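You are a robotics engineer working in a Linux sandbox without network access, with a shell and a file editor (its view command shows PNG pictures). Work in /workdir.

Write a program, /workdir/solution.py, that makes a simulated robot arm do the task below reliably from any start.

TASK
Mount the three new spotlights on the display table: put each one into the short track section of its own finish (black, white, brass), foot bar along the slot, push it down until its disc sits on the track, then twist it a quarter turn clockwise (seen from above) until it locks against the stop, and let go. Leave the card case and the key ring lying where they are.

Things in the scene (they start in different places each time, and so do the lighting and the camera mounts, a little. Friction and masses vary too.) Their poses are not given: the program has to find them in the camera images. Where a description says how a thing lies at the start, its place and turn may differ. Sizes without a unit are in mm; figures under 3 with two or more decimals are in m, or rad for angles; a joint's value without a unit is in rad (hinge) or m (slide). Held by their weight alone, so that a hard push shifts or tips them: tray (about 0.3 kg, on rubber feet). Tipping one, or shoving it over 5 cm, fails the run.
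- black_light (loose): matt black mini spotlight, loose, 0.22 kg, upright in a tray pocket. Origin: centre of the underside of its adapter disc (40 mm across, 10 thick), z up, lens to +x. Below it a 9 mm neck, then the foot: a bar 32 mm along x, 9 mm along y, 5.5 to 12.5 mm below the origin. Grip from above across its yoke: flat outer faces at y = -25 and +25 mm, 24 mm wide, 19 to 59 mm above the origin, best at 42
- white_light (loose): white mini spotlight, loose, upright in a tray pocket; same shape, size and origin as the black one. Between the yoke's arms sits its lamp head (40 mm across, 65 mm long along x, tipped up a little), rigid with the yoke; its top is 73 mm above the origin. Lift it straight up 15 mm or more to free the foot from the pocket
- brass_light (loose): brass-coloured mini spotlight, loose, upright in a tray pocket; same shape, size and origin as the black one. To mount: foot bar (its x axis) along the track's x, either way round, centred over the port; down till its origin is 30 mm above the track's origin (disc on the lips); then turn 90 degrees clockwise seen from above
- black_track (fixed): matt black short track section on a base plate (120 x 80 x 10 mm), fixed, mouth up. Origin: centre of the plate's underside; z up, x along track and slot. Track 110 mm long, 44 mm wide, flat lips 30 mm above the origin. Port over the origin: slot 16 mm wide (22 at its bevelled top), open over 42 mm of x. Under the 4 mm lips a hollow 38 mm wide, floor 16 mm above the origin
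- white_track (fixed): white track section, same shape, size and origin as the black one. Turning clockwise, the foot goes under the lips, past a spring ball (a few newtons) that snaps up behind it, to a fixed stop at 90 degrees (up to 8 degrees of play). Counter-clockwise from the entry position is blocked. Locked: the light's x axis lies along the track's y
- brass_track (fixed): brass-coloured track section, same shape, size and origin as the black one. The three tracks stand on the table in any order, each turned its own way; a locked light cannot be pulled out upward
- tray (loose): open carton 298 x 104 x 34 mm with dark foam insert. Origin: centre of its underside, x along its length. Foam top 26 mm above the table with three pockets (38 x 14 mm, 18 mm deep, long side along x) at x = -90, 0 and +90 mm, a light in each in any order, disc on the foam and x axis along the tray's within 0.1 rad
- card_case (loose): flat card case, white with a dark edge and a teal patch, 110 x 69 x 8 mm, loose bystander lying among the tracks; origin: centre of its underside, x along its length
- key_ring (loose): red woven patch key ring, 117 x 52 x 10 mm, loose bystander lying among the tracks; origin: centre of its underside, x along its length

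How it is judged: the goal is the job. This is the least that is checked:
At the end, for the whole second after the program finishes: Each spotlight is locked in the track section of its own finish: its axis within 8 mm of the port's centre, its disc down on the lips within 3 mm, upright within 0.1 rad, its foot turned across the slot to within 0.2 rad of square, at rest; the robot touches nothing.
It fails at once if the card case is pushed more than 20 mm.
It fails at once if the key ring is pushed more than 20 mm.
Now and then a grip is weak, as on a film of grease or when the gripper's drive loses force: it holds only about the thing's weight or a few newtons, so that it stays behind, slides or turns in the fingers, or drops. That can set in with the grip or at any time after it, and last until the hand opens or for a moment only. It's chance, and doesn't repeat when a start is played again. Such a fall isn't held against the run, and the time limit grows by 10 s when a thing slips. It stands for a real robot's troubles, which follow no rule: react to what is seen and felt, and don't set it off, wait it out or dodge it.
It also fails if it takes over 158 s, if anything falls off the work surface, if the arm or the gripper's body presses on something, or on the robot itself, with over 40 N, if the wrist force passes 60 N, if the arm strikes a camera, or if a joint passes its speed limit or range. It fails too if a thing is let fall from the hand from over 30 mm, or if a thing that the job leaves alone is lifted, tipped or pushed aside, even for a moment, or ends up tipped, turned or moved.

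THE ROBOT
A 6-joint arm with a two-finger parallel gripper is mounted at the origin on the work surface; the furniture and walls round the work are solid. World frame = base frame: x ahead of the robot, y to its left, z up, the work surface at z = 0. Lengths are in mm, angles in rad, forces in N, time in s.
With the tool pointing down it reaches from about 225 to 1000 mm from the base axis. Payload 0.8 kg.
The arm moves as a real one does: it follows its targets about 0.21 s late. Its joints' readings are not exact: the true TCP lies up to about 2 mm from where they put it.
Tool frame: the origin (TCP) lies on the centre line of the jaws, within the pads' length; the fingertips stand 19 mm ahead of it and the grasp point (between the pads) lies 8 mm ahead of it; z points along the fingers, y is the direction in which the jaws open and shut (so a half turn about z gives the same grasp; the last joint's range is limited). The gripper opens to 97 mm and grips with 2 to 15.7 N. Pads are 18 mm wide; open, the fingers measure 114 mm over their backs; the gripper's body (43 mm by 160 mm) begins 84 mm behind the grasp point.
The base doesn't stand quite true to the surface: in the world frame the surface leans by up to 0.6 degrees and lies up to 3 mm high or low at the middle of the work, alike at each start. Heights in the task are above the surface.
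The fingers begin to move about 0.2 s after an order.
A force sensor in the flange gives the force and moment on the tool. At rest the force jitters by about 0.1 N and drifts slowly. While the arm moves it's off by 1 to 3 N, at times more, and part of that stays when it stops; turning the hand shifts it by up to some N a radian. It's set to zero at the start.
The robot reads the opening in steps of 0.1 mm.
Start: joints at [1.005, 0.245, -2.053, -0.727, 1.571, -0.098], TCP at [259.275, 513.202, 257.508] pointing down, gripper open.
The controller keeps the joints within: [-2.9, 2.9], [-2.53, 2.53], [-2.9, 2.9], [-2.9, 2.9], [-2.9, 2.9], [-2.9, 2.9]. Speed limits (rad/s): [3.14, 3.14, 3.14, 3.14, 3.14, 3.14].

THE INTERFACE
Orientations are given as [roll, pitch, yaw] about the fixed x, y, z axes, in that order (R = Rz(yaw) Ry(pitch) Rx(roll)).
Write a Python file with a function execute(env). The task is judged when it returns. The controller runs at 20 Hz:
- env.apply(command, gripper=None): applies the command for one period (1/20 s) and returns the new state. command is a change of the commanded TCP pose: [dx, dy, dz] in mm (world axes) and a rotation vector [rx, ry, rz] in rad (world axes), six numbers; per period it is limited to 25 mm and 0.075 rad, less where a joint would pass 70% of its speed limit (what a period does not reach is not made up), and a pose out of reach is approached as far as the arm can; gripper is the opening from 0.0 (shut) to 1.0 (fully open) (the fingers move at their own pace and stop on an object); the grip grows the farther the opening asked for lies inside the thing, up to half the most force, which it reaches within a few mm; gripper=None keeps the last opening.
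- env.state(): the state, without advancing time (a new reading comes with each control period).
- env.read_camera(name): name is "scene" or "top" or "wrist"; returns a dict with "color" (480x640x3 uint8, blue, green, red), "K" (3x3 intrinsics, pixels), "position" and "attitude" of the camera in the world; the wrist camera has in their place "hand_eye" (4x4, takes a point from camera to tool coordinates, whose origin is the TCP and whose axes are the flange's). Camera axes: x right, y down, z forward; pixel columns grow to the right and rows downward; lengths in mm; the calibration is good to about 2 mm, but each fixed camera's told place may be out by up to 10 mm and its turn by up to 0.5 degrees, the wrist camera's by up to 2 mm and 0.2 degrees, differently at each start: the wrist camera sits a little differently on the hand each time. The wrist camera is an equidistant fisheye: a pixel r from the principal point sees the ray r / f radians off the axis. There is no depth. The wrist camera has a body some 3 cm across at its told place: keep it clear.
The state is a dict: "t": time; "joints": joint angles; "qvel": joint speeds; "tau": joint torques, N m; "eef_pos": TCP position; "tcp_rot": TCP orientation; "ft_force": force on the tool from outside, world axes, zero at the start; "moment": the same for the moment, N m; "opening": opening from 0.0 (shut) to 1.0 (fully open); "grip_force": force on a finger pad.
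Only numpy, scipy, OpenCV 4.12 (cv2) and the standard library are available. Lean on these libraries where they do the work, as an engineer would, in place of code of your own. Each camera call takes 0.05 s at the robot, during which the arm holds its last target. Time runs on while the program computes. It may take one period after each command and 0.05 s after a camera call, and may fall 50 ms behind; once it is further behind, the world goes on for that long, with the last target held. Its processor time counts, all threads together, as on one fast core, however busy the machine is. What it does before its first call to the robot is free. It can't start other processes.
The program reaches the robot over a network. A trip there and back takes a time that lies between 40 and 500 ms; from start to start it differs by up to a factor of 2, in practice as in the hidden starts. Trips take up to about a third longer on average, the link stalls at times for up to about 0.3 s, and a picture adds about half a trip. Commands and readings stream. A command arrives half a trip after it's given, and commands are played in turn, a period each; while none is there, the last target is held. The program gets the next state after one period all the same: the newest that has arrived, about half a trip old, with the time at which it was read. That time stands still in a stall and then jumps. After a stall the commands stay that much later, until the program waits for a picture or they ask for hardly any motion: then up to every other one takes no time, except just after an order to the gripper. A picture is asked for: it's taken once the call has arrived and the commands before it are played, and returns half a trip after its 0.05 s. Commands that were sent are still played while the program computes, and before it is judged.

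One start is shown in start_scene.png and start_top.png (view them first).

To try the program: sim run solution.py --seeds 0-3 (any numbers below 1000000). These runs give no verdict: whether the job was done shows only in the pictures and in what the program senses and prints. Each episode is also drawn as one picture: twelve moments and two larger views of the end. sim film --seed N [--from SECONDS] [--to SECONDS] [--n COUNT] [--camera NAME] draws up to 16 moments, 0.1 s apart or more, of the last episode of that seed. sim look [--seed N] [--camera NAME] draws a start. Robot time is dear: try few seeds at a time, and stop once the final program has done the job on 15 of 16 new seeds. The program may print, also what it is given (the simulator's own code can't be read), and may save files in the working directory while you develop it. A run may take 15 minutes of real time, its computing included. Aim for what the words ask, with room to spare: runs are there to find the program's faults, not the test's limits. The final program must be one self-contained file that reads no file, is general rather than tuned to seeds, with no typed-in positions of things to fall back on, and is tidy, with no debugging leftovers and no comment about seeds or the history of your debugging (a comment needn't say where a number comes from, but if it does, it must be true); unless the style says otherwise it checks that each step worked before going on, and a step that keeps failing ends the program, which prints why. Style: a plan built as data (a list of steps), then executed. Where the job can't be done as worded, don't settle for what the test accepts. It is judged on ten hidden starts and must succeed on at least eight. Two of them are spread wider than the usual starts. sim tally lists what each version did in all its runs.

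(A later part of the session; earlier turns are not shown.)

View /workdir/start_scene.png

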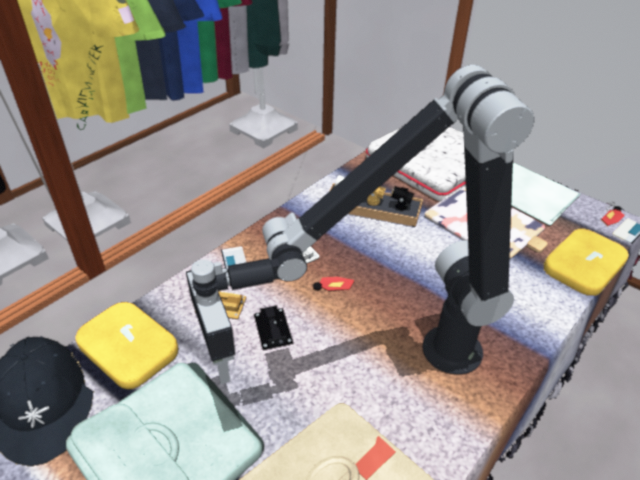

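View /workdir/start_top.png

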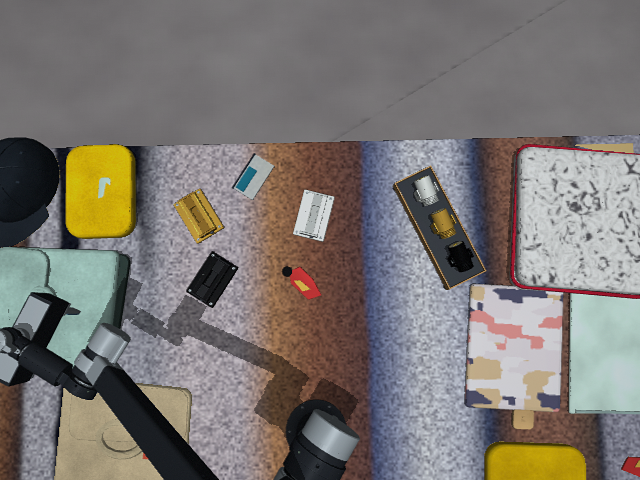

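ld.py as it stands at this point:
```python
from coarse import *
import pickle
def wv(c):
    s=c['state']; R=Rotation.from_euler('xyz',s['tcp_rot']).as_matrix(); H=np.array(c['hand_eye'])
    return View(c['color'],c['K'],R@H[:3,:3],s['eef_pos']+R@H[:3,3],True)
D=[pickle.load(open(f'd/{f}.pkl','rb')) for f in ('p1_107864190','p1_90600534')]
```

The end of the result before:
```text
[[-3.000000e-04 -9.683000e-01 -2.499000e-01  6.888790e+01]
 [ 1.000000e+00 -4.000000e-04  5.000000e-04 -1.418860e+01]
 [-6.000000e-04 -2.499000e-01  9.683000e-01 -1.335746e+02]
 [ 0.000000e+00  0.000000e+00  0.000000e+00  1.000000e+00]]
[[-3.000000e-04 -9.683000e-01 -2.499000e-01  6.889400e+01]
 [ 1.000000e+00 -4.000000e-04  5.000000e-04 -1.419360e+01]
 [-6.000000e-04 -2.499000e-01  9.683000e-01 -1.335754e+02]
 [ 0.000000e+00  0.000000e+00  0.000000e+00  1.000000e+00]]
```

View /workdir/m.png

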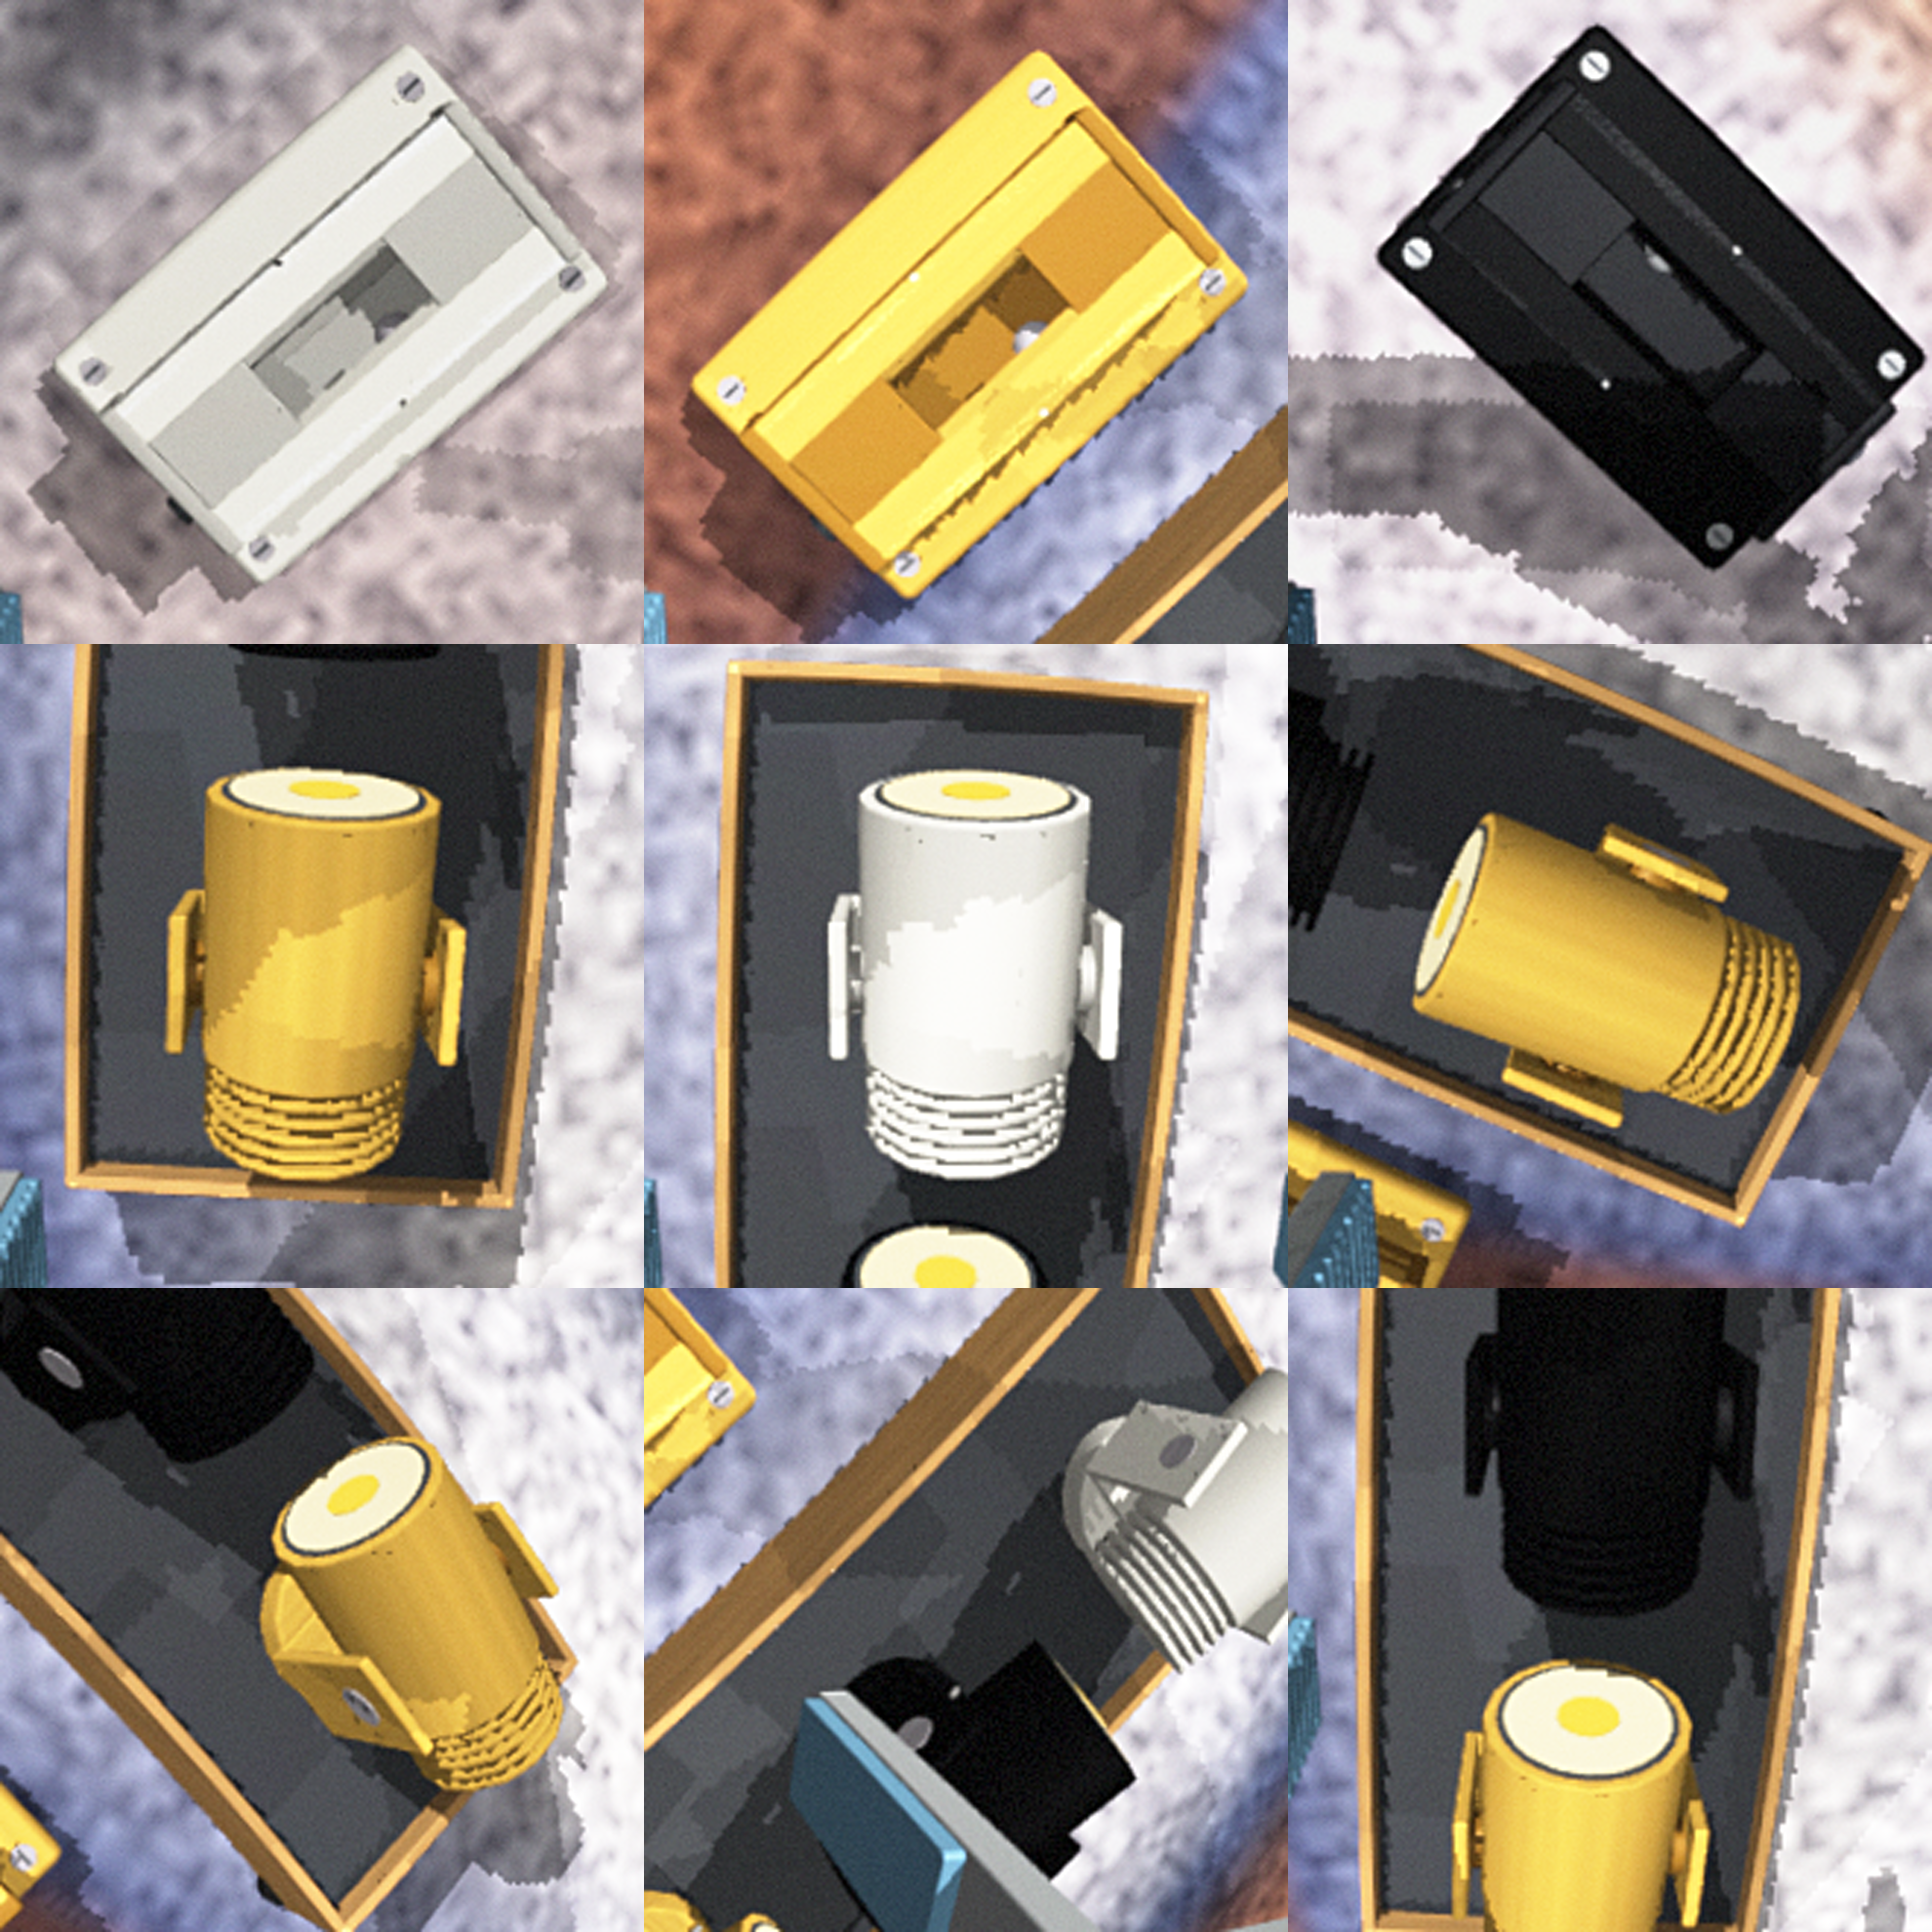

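```bash
cd /workdir; cat > vis.py <<'E'
from ld import *
from scipy.optimize import differential_evolution
import time
cv2.setNumThreads(1)
def gradient(self, blur):
    if not hasattr(self,'g'): self.g={}
    if blur not in self.g:
        level = cv2.GaussianBlur(np.log(self.image.astype(np.float32) + 25), (0, 0), blur)
        self.g[blur] = [cv2.Sobel(level, -1, *d, scale=blur / 3) for d in ((1, 0), (0, 1))]
    return self.g[blur]
def edge_support(self, strokes, blur):
    """strokes: (poses, strokes, points, 3)"""
    uv = self.project(strokes).astype(np.float32)
    mid, step = (uv[:, :, 1:] + uv[:, :, :-1]) / 2, np.diff(uv, axis=2)
    step /= np.linalg.norm(step, axis=-1, keepdims=True) + 1e-6
    gx, gy = (cv2.remap(g, mid.reshape(len(mid), -1, 2), None, cv2.INTER_LINEAR).reshape(*mid.shape[:3], 3) for g in self.gradient(blur))
    across = (gx * step[..., 1:] - gy * step[..., :1]).mean(2)
    c = np.linalg.norm(across, axis=-1)
    return c / (c + 0.25)
View.gradient=gradient; View.edge_support=edge_support
def line(a, b, n):
    u = (np.arange(n)[:, None] + np.linspace(0, 1, 5)) / n
    return np.array(a,float) + u[..., None] * np.subtract(b, a)
def arc(centre, u, v, n, start=0, stop=2*np.pi):
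    t = line([start], [stop], n)
    return centre + np.cos(t) * np.array(u) + np.sin(t) * np.array(v)
def track_model(q=(52,32,3.6,11,11,21,52)):
    sx,sy,sr,sz,w,px,ex=q
    parts=[]
    for s in (-1,1):
        parts+=[line([-56,40*s,9.5],[56,40*s,9.5],6), line([px*s,-8,30],[px*s,8,30],2), line([ex*s,-20,30],[ex*s,20,30],2)]
        for t in (-1,1):
            parts+=[line([60*s,25*t,9.5],[60*s,38*t,9.5],1),line([23*s,w*t,30],[50*s,w*t,30],2),arc([sx*s,sy*t,sz],[sr,0,0],[0,sr,0],4)]
    return np.concatenate(parts)
def light_model(q=(47,0.21,31,16.5,6,-34,-21,18,0.5)):
    z,ph,front,rl,rd,back,sh,rb,lz=q
    ax=np.array([np.cos(ph),0,np.sin(ph)]); up=np.array([-np.sin(ph),0,np.cos(ph)]); y=np.array([0,1.,0]); c=np.array([0,0,z])
    parts=[arc(c+(front+lz)*ax,rl*up,rl*y,12),arc(c+(front+lz)*ax,rd*up,rd*y,6),arc(c+back*ax,rb*up,rb*y,4,-1.1,1.1),arc(c+front*ax,-20*up,20*y,4,-1.4,1.4),arc(c+sh*ax,20*up,20*y,3,-1.1,1.1)]
    for s in (-1,1):
        parts+=[line(c+s*19.9*y+2.2*up-18*ax,c+s*19.9*y+2.2*up+28*ax,4),line([-12,25*s,59],[12,25*s,59],2),line([-12,22*s,59],[12,22*s,59],1)]
        parts+=[line([12*t,22*s,59],[12*t,25*s,59],1) for t in (-1,1)]
    return np.concatenate(parts)
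def place(model, poses):
    R = Rotation.from_euler('xyz', poses[:, 3:]).as_matrix()
    return (model.reshape(-1,3) @ R.transpose(0,2,1) + poses[:, None, :3]).reshape(-1,*model.shape)
def fit(model, views, guess, span, blurs=(2.0,0.9)):
    pose=np.array(guess,float); span=np.array(span,float); free=span>0
    for blur,pop,it in zip(blurs,(40,12),(25,25)):
        def cost(x):
            poses=np.tile(pose,(x.shape[1],1)); poses[:,free]+=x.T
            st=place(model,poses)
            return -np.mean([v.edge_support(st,blur).mean(1) for v in views],0)
        r=differential_evolution(cost,np.c_[-span,span][free],popsize=pop,maxiter=it,vectorized=True,updating='deferred',polish=False,seed=0,tol=1e-4,x0=np.zeros(free.sum()))
        pose[free]+=r.x; span=np.minimum(span,[2,2,4,.04,.04,.04])
    return pose,-r.fun
def draw(v,model,pose,h=110,z=2):
    uv=v.project(place(model,np.array([pose]))[0]); c=uv.mean((0,1)).round().astype(int)
    M=np.float32([[z,0,-(c[0]-h)*z],[0,z,-(c[1]-h)*z]])
    im=cv2.warpAffine(v.image,M,(2*h*z,2*h*z),flags=cv2.INTER_CUBIC)
    for p in ((uv-c+h)*z).reshape(-1,2): cv2.circle(im,tuple(np.round(p).astype(int).tolist()),1,(0,0,255),-1)
    return im
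def sheet(ims,n,name='m.png'):
    ims=ims+[0*ims[0]]*(-len(ims)%n)
    cv2.imwrite(name,np.vstack([np.hstack(ims[i:i+n]) for i in range(0,len(ims),n)]))
if __name__=='__main__':
  from scipy.optimize import minimize
  q=np.array((52,32,3.6,11,11,21,52.))
  for rep in range(2):
    ims=[];fits=[]
    for d in D:
        for k,g,c in d['views'][:6]:
            v=wv(c); t=time.time(); p,s=fit(track_model(q),[v],[g[0],g[1],0,0,0,g[2]],[25,25,5,0,0,.12])
            print(k,p.round(3),round(s,3),round(time.time()-t,2)); ims.append(draw(v,track_model(q),p)); fits.append((v,p))
    r=differential_evolution(lambda q:-np.mean([v.edge_support(place(track_model(q),p[None]),.9).mean() for v,p in fits]),np.c_[q-2,q+2],maxiter=25,polish=False); q=r.x; print(q)
  sheet(ims,4)
E
sed -i '1a np.set_printoptions(suppress=True,linewidth=160)' ld.py; python3 vis.py
```

View /workdir/m.png

```text
white [489.83  323.961  -5.775   0.      0.     -0.001] 0.535 0.17
white [488.864 323.614  -5.488   0.      0.      0.   ] 0.554 0.16
black [418.622 118.074  -4.121   0.      0.     -0.157] 0.791 0.16
black [417.982 118.124  -4.385   0.      0.     -0.156] 0.784 0.16
brass [ 529.373 -119.059   -1.225    0.       0.      -0.248] 0.648 0.16
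brass [ 528.628 -119.472   -1.471    0.       0.      -0.248] 0.665 0.16
black [531.558 233.003  -4.504   0.      0.      0.117] 0.758 0.16
black [528.588 231.408  -5.42    0.      0.      0.118] 0.774 0.16
white [402.118 133.842  -2.516   0.      0.      0.372] 0.532 0.16
white [400.045 131.204  -3.182   0.      0.      0.357] 0.448 0.17
brass [535.032  -5.037  -2.52    0.      0.     -0.433] 0.61 0.16
brass [531.934  -5.088  -3.133   0.      0.     -0.433] 0.572 0.16
[52.29615773 30.94056999  3.33079041 12.3439556  10.94808056 21.70331035 51.72449009]
white [489.903 323.904  -6.211   0.      0.     -0.001] 0.562 0.16
white [488.988 323.674  -6.141   0.      0.     -0.   ] 0.574 0.16
black [418.626 118.208  -3.669   0.      0.     -0.157] 0.802 0.17
black [417.951 118.075  -4.333   0.      0.     -0.156] 0.797 0.16
brass [ 529.498 -119.062   -1.278    0.       0.      -0.247] 0.663 0.15
brass [ 528.716 -119.562   -1.402    0.       0.      -0.248] 0.68 0.16
black [531.284 233.273  -3.806   0.      0.      0.117] 0.779 0.16
black [529.107 231.464  -4.61    0.      0.      0.117] 0.794 0.16
white [402.255 133.927  -2.26    0.      0.      0.369] 0.542 0.17
white [400.33  131.433  -2.94    0.      0.      0.355] 0.458 0.17
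brass [534.913  -4.696  -1.79    0.      0.     -0.431] 0.636 0.17
brass [532.08   -5.184  -2.805   0.      0.     -0.433] 0.604 0.17
[52.66565044 30.88446833  3.45066037 12.48668703 10.85402688 21.63169408 51.6538504 ]
```

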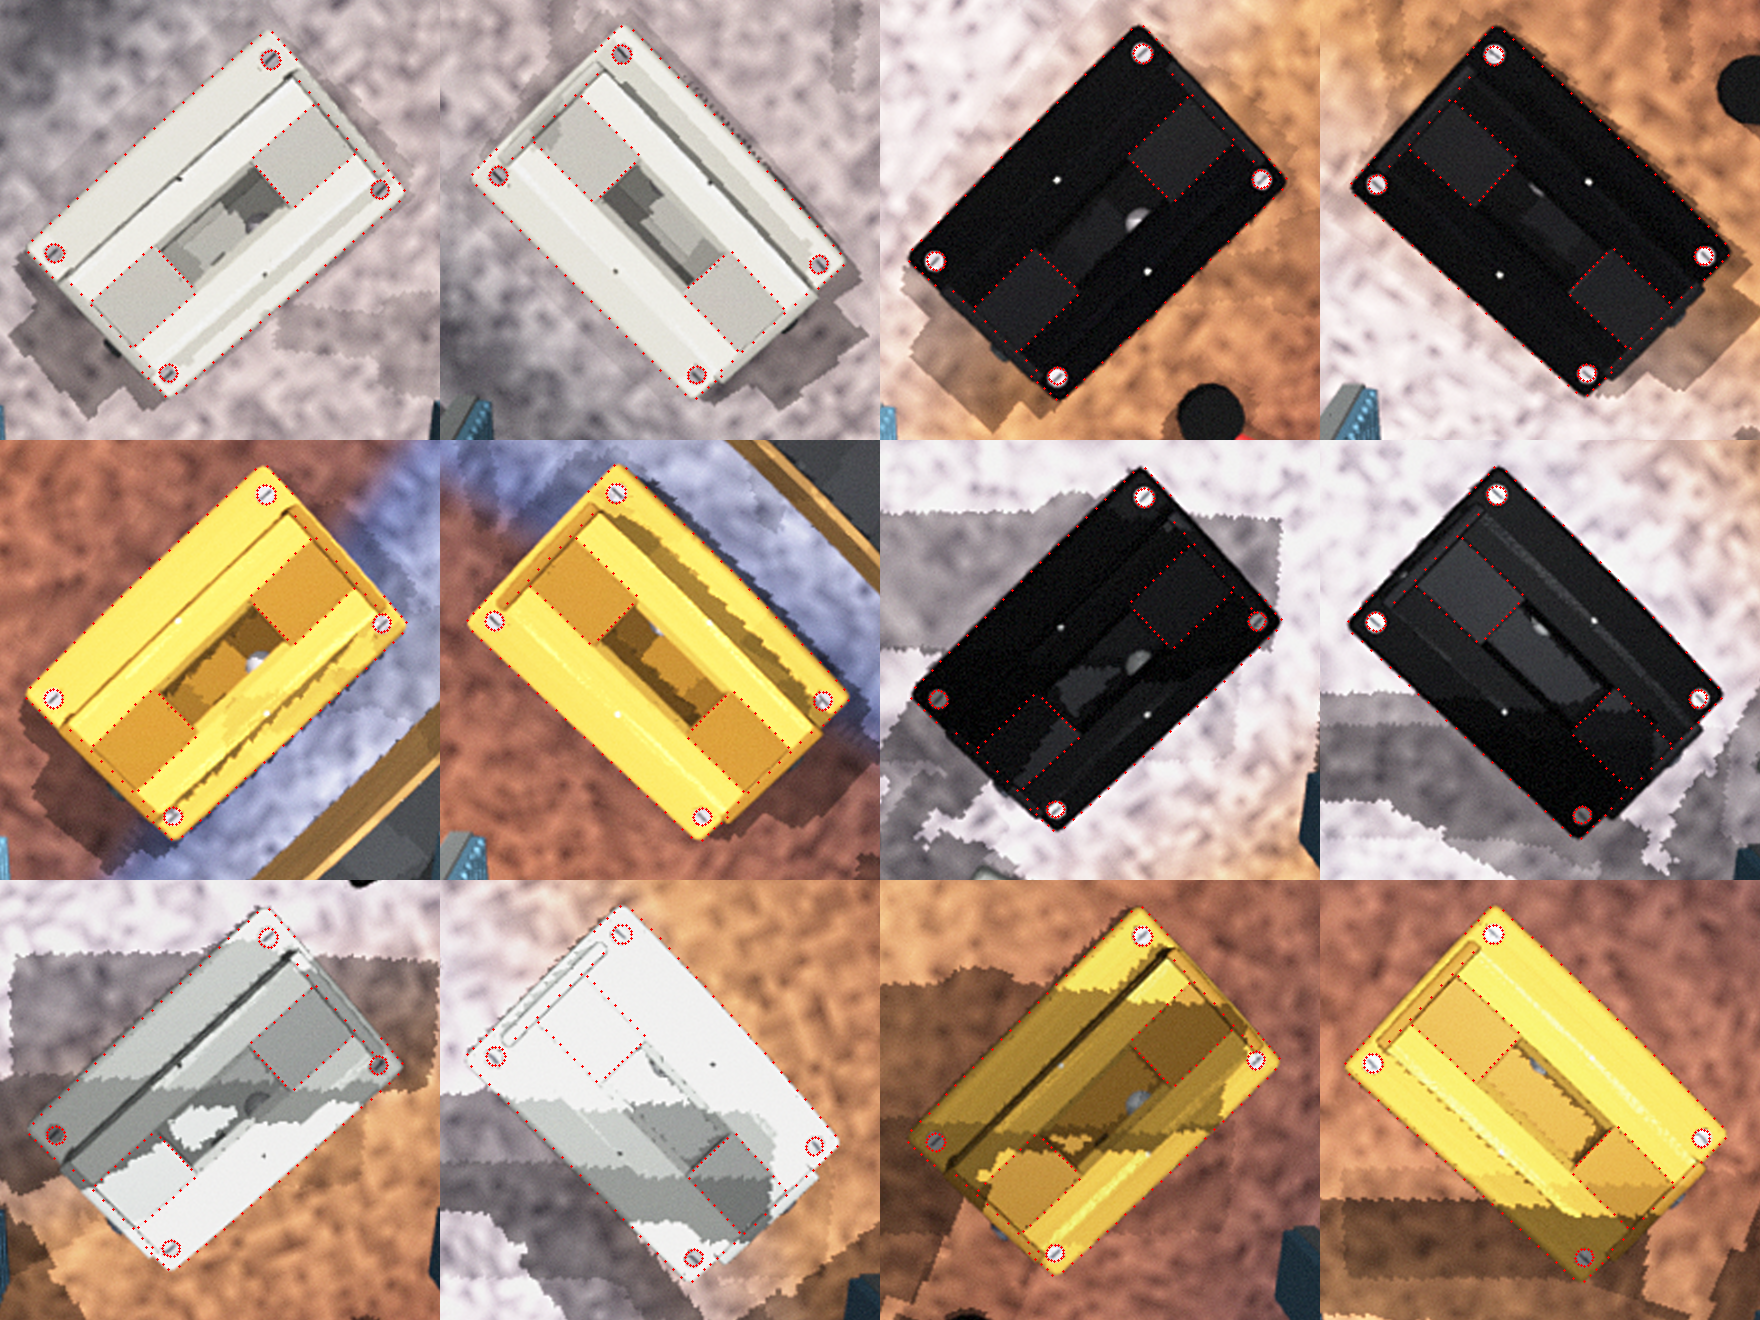

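```bash
cd /workdir; python3 - <<'E'
s=open('vis.py').read()
s=s.replace("""        level = cv2.GaussianBlur(np.log(self.image.astype(np.float32) + 25), (0, 0), blur)
        self.g[blur] = [cv2.Sobel(level, -1, *d, scale=blur / 3) for d in ((1, 0), (0, 1))]""",
"""        level = cv2.GaussianBlur(self.image.astype(np.float32), (0, 0), blur)
        mean = cv2.blur(level,(21,21))+25
        self.g[blur] = [cv2.Sobel(level, -1, *d, scale=blur / 3)/mean for d in ((1, 0), (0, 1))]""")
open('vis.py','w').write(s)
E
python3 vis.py | tail -13
cat > t2.py <<'E'
from vis import *
q=np.array((47,0.21,31,16.5,6,-34,-21,18,0.5))
for rep in range(4):
    ims=[];fits=[]
    for d in D:
        L={k:g for k,g,c in d['views'][6:12]}
        for k,g,c in d['views'][6:12]:
          for kk in (k,k-1):
            if kk not in L or (kk!=k and abs(c['state']['tcp_rot'][2]-g[2])>.3): continue
            g=L[kk]
            v=wv(c); t=time.time(); p,s=fit(light_model(q),[v],[g[0],g[1],25,0,0,g[2]],[20,20,3,0,0,.15])
            if rep==3: print(k,kk,p.round(3),round(s,3),round(time.time()-t,2))
            ims.append(draw(v,light_model(q),p,80,3)); fits.append((v,p))
    w=np.array([3,.08,3,1.5,1.5,3,3,1.5,1])
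    r=differential_evolution(lambda q:-np.mean([v.edge_support(place(light_model(q),p[None]),.9).mean() for v,p in fits]),np.c_[q-w,q+w],maxiter=40,polish=False); q=r.x; print(q,r.fun)
sheet(ims,4)
E
python3 t2.py
```

View /workdir/m.png

```text
white [489.831 323.817  -7.002   0.      0.     -0.001] 0.55 0.22
white [488.84  323.737  -6.735   0.      0.     -0.001] 0.561 0.21
black [418.55  118.097  -4.524   0.      0.     -0.157] 0.791 0.22
black [417.92  118.097  -4.86    0.      0.     -0.157] 0.783 0.22
brass [ 529.43  -119.23    -2.565    0.       0.      -0.247] 0.672 0.22
brass [ 528.612 -119.418   -2.515    0.       0.      -0.248] 0.69 0.23
black [531.27  233.046  -4.83    0.      0.      0.116] 0.757 0.22
black [528.969 231.389  -5.635   0.      0.      0.117] 0.783 0.23
white [402.241 133.799  -3.027   0.      0.      0.37 ] 0.532 0.23
white [400.299 131.219  -3.56    0.      0.      0.354] 0.446 0.24
brass [534.689  -5.025  -3.241   0.      0.     -0.432] 0.645 0.23
brass [531.923  -5.172  -4.03    0.      0.     -0.434] 0.607 0.24
[52.81213813 31.78624165  3.47866193 10.72097251 10.96980785 21.69303171 52.2343379 ]
[ 46.71634934   0.22792642  30.79016017  16.24090544   6.2136618  -33.2570833  -18.92528148  19.28161908   1.00321533] -0.6387852430343628
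[ 46.20682549   0.24734923  30.48053096  15.71523203   5.79919453 -33.28959985 -18.88514918  19.72010914   1.46381477] -0.6453964710235596
[ 46.50202365   0.22550536  30.36337699  16.39882268   6.31688286 -33.74288205 -15.90929836  18.8906618    1.44366182] -0.6431244611740112
-1 -1 [ 442.629 -229.099   29.844    0.       0.      -0.215] 0.689 0.2
-1 -1 [ 443.586 -228.419   28.987    0.       0.      -0.217] 0.696 0.23
0 0 [ 530.792 -247.681   25.177    0.       0.      -0.213] 0.64 0.23
0 0 [ 531.12  -248.06    27.82     0.       0.      -0.182] 0.709 0.22
0 -1 [ 443.256 -227.9     27.938    0.       0.      -0.217] 0.66 0.22
1 1 [ 618.284 -268.087   29.011    0.       0.      -0.133] 0.64 0.22
1 1 [ 619.373 -267.315   27.552    0.       0.      -0.177] 0.671 0.22
1 0 [ 530.634 -247.523   27.147    0.       0.      -0.172] 0.634 0.22
-1 -1 [ 391.312 -200.531   29.81     0.       0.       0.072] 0.638 0.23
-1 -1 [ 394.063 -199.758   29.522    0.       0.       0.05 ] 0.601 0.22
0 0 [ 481.017 -193.407   27.588    0.       0.       0.068] 0.66 0.21
0 0 [ 483.293 -192.986   29.24     0.       0.       0.091] 0.633 0.23
0 -1 [ 393.344 -198.968   28.377    0.       0.       0.062] 0.662 0.23
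1 1 [ 570.312 -184.93    26.541    0.       0.      -0.007] 0.529 0.23
1 1 [ 573.123 -185.062   29.759    0.       0.      -0.   ] 0.57 0.23
1 0 [ 480.517 -194.091   24.419    0.       0.       0.102] 0.626 0.23
[ 46.56415848   0.24053245  30.25338074  16.08684956   5.93876679 -33.64739753 -15.82471416  19.25853066   1.72756108] -0.642773449420929
```

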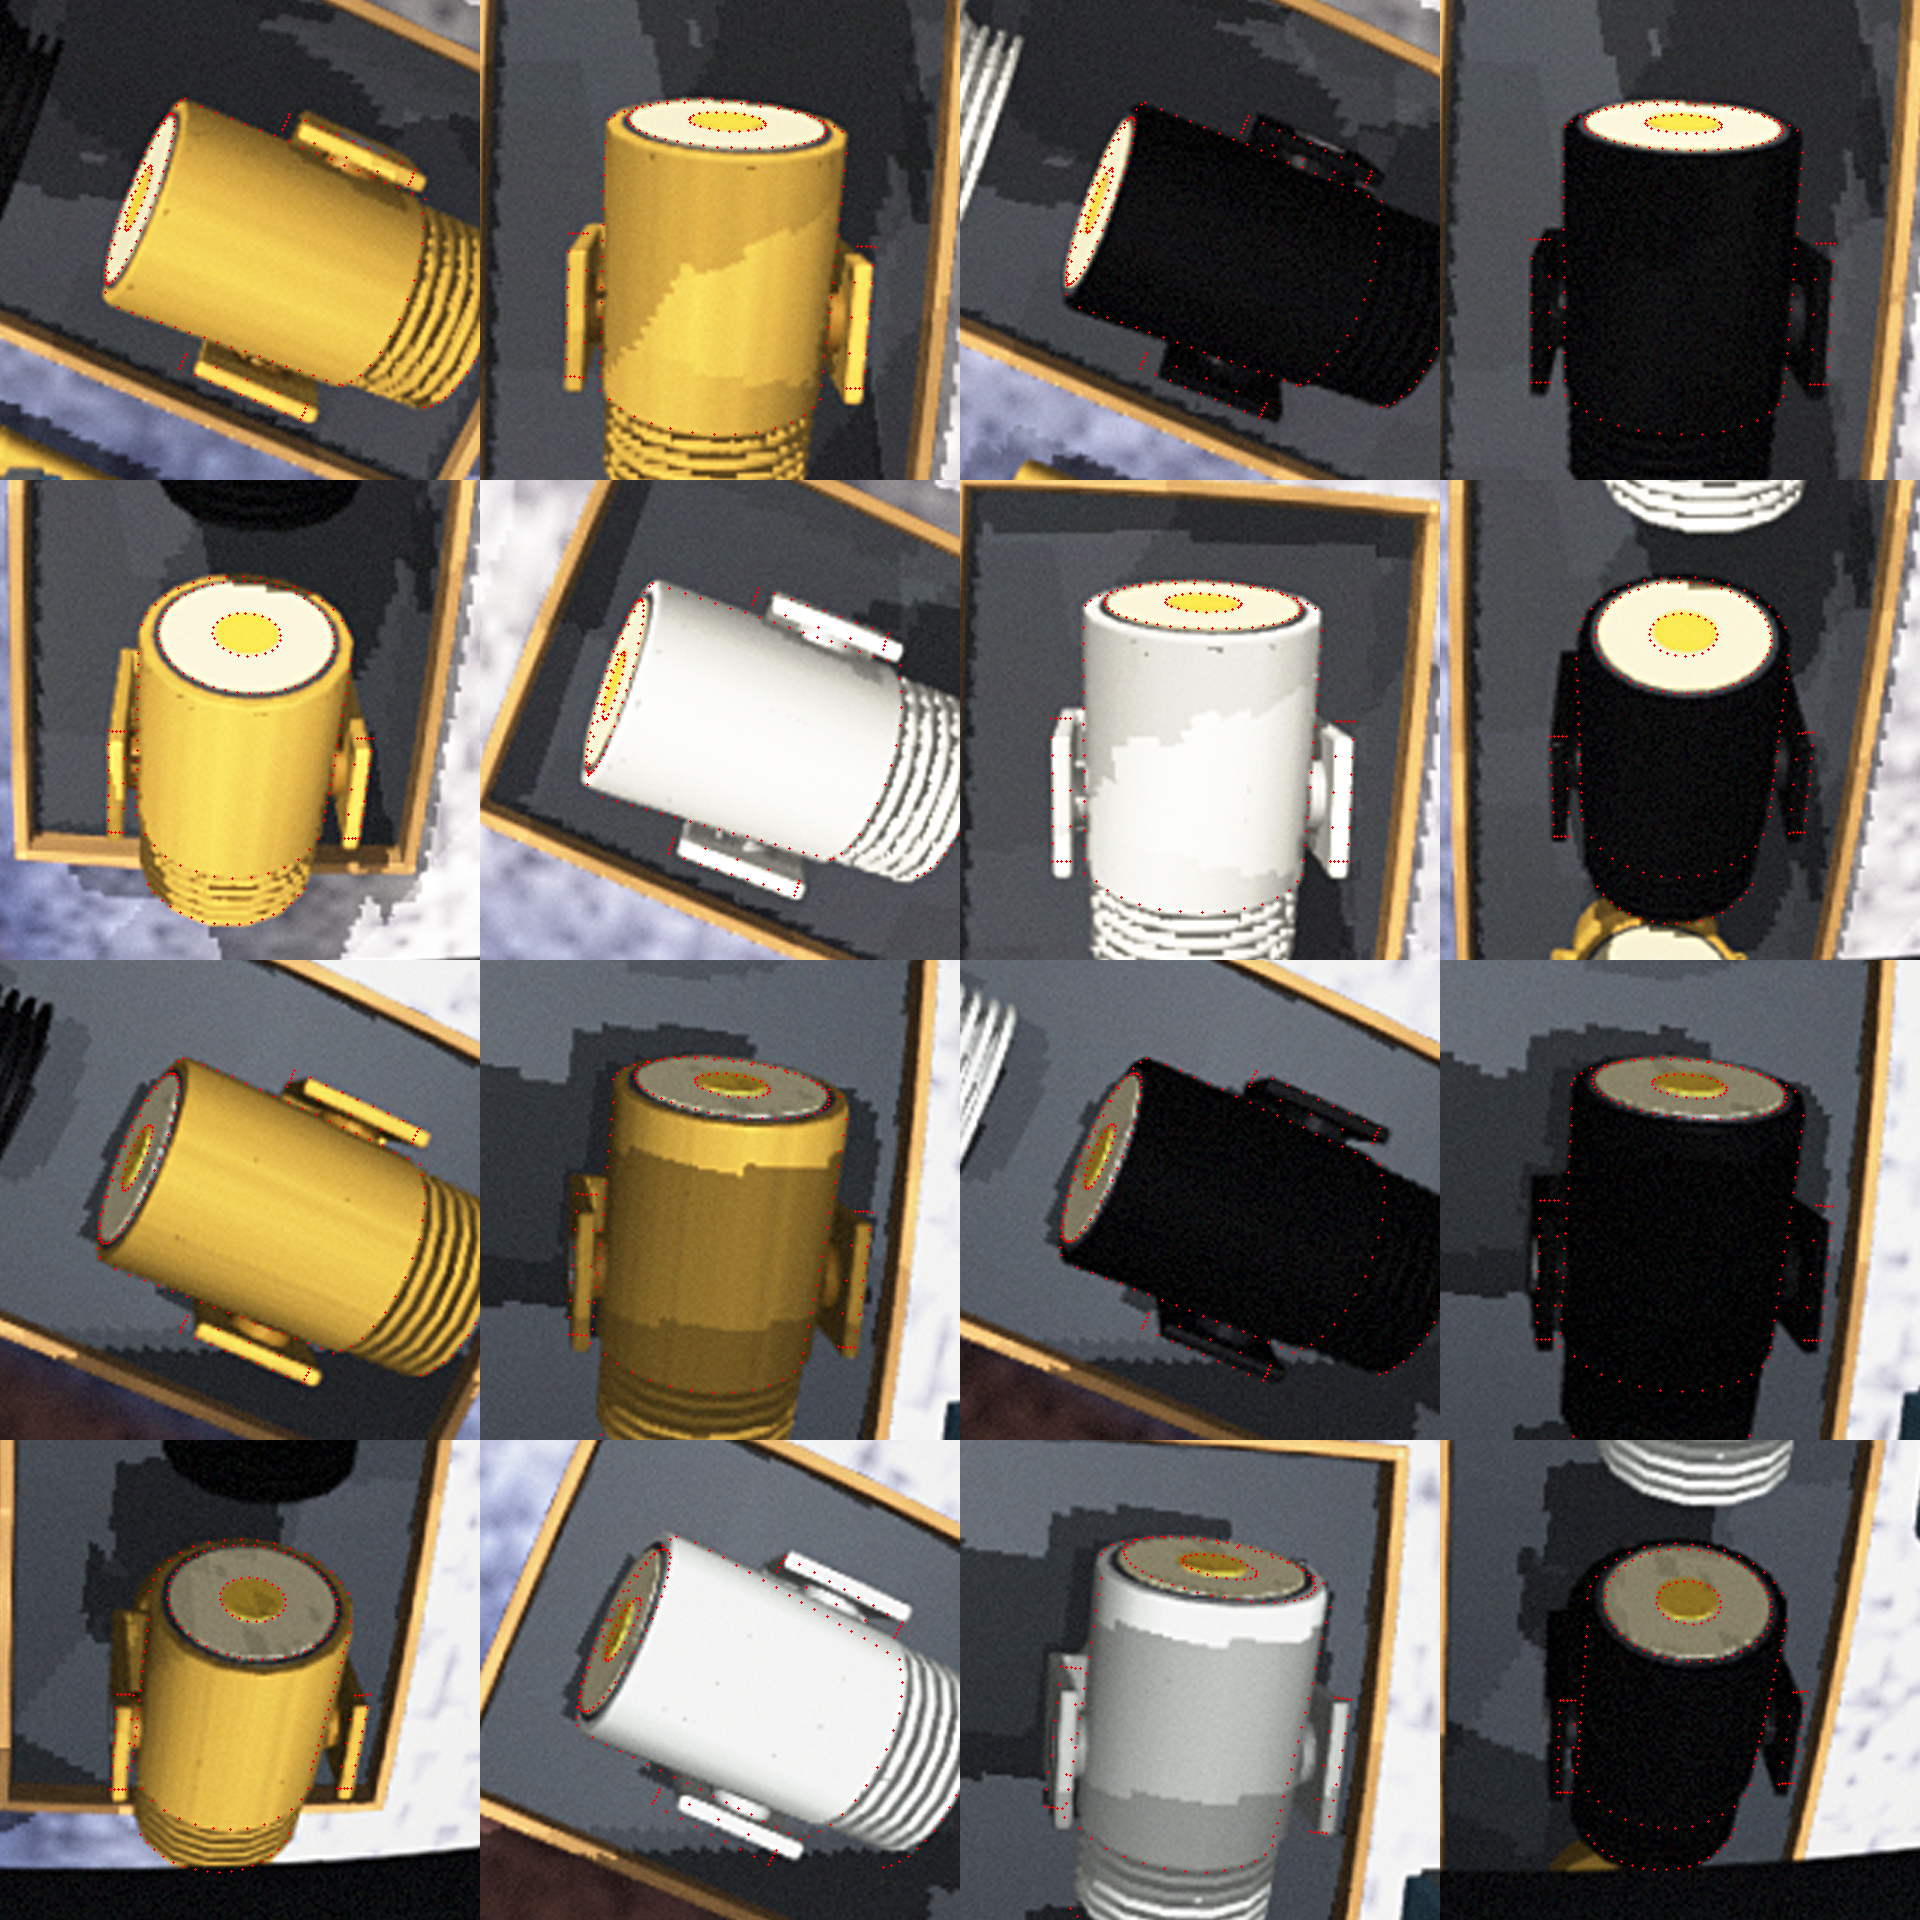

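```bash
cd /workdir; cat > t3.py <<'E'
from vis import *
from scipy.optimize import minimize
X,Y,Z=np.eye(3)
def lm(eye,q):
    z,ph,front,rl,rd,back,sh,rb,lz,dz,yi=q
    ax=np.array([np.cos(ph),0,np.sin(ph)]); up=np.cross(ax,Y); c=z*Z
    e=eye-c; e=e-(e@ax)*ax; d=np.linalg.norm(e); u=e/d; v=np.cross(ax,u)
    parts=[arc(c+(front+lz)*ax,rl*up,rl*Y,12),arc(c+(front+dz)*ax,rd*up,rd*Y,6),arc(c+back*ax,rb*u,rb*v,4,-1.1,1.1),arc(c+front*ax,-20*u,20*v,2,.7,1.6),arc(c+front*ax,-20*u,-20*v,2,.7,1.6),arc(c+sh*ax,20*u,20*v,3,-1.1,1.1)]
    for s in (-1,1):
        o=20*(20/d*u+s*np.sqrt(1-(20/d)**2)*v)
        parts+=[line(c+o+sh*ax,c+o+front*ax,4),line([-12,25*s,59],[12,25*s,59],2),line([-12,yi*s,59],[12,yi*s,59],1)]
        parts+=[line([12*t,22.5*s,59],[12*t,24.5*s,59],2) for t in (-1,1)]
    return np.concatenate(parts)
def eye(v,p): return Rotation.from_euler('xyz',p[3:]).inv().apply(v.origin-p[:3])
q=np.array((46,0.23,32.7,16.1,6,-31.2,-13.4,19.2,1.3,1.7,22))
fits=[]
for d in D:
    L={k:g for k,g,c in d['views'][6:12]}
    for k,g,c in d['views'][6:12]:
      for kk in (k,k-1):
        if kk not in L: continue
        g=L[kk]; v=wv(c); p=np.array([g[0],g[1],26,0,0,g[2]])
        p,s=fit(lm(eye(v,p),q),[v],p,[20,20,3,0,0,.15]);p,s=fit(lm(eye(v,p),q),[v],p,[4,4,3,0,0,.08]); fits.append([v,p,kk])
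sc=np.array([1,.02,1,1,1,1,1,1,1,1,1]); ps=np.zeros((4,6)); ps[[0,1,2,3],[0,1,2,5]]=[1,1,3,.03]
for rep in range(6):
    for f in fits:
        v,p,_=f; m=lm(eye(v,p),q)
        r=minimize(lambda x:-v.edge_support(place(m,(p+x@ps)[None]),1.1).mean(),np.zeros(4),method='Nelder-Mead',options=dict(initial_simplex=np.r_[np.zeros((1,4)),.4*np.eye(4)],xatol=.01)); f[1]=p+r.x@ps
    r=minimize(lambda x:-np.mean([float(v.edge_support(place(lm(eye(v,p),q+x*sc),p[None]),1.1).mean()) for v,p,_ in fits])*100,0*q,method='L-BFGS-B',jac='3-point',options=dict(finite_diff_rel_step=None,maxiter=1)) if 0 else minimize(lambda x:-np.mean([float(v.edge_support(place(lm(eye(v,p),q+x*sc),p[None]),1.1).mean()) for v,p,_ in fits]),0*q,method='Nelder-Mead',options=dict(initial_simplex=np.r_[np.zeros((1,11)),.4*np.eye(11)],xatol=.02,maxfev=500))
    q=q+r.x*sc; print(q.round(3),r.fun,'top',q[0]+q[2]*np.sin(q[1])+20*np.cos(q[1]))
for v,p,k in fits: print(k,p.round(3))
sheet([draw(v,lm(eye(v,p),q),p,80,2) for v,p,k in fits],5)
E
python3 t3.py
```

View /workdir/m.png

```text
[ 45.953   0.233  32.763  15.933   5.849 -31.133 -13.469  19.314   1.33    1.642  22.173] -0.6999550968408584 top 72.96807829354285
[ 45.953   0.233  32.763  15.933   5.849 -31.133 -13.469  19.314   1.33    1.642  22.173] -0.7001910865306854 top 72.96807829354285
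[ 45.953   0.233  32.763  15.933   5.849 -31.133 -13.469  19.314   1.33    1.642  22.173] -0.7002384036779403 top 72.96807829354285
[ 45.953   0.233  32.763  15.933   5.849 -31.133 -13.469  19.314   1.33    1.642  22.173] -0.7002415418624878 top 72.96807829354285
[ 45.953   0.233  32.763  15.933   5.849 -31.133 -13.469  19.314   1.33    1.642  22.173] -0.7002473920583725 top 72.96807829354285
[ 45.953   0.233  32.763  15.933   5.849 -31.133 -13.469  19.314   1.33    1.642  22.173] -0.7002588391304017 top 72.96807829354285
-1 [ 440.382 -228.383   29.34     0.       0.      -0.219]
-1 [ 441.359 -227.8     29.143    0.       0.      -0.219]
0 [ 528.404 -247.598   27.424    0.       0.      -0.187]
-1 [ 441.043 -227.988   29.229    0.       0.      -0.22 ]
0 [ 528.851 -247.652   27.784    0.       0.      -0.179]
-1 [ 441.317 -227.422   28.132    0.       0.      -0.219]
1 [ 616.402 -267.558   28.653    0.       0.      -0.171]
0 [ 528.638 -246.86    27.603    0.       0.      -0.202]
1 [ 617.226 -266.781   28.27     0.       0.      -0.174]
0 [ 530.141 -247.229   29.141    0.       0.      -0.195]
-1 [ 388.954 -200.685   30.148    0.       0.       0.069]
-1 [ 391.841 -200.275   29.938    0.       0.       0.071]
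0 [ 478.915 -194.156   29.461    0.       0.       0.094]
-1 [ 389.382 -199.981   29.906    0.       0.       0.074]
0 [ 480.875 -193.411   28.634    0.       0.       0.095]
-1 [ 391.427 -199.015   29.138    0.       0.       0.07 ]
1 [ 586.628 -164.987   17.948    0.       0.      -0.054]
0 [ 478.997 -192.934   28.737    0.       0.       0.082]
1 [ 571.013 -185.997   28.755    0.       0.       0.068]
0 [ 481.879 -192.395   29.112    0.       0.       0.104]
```

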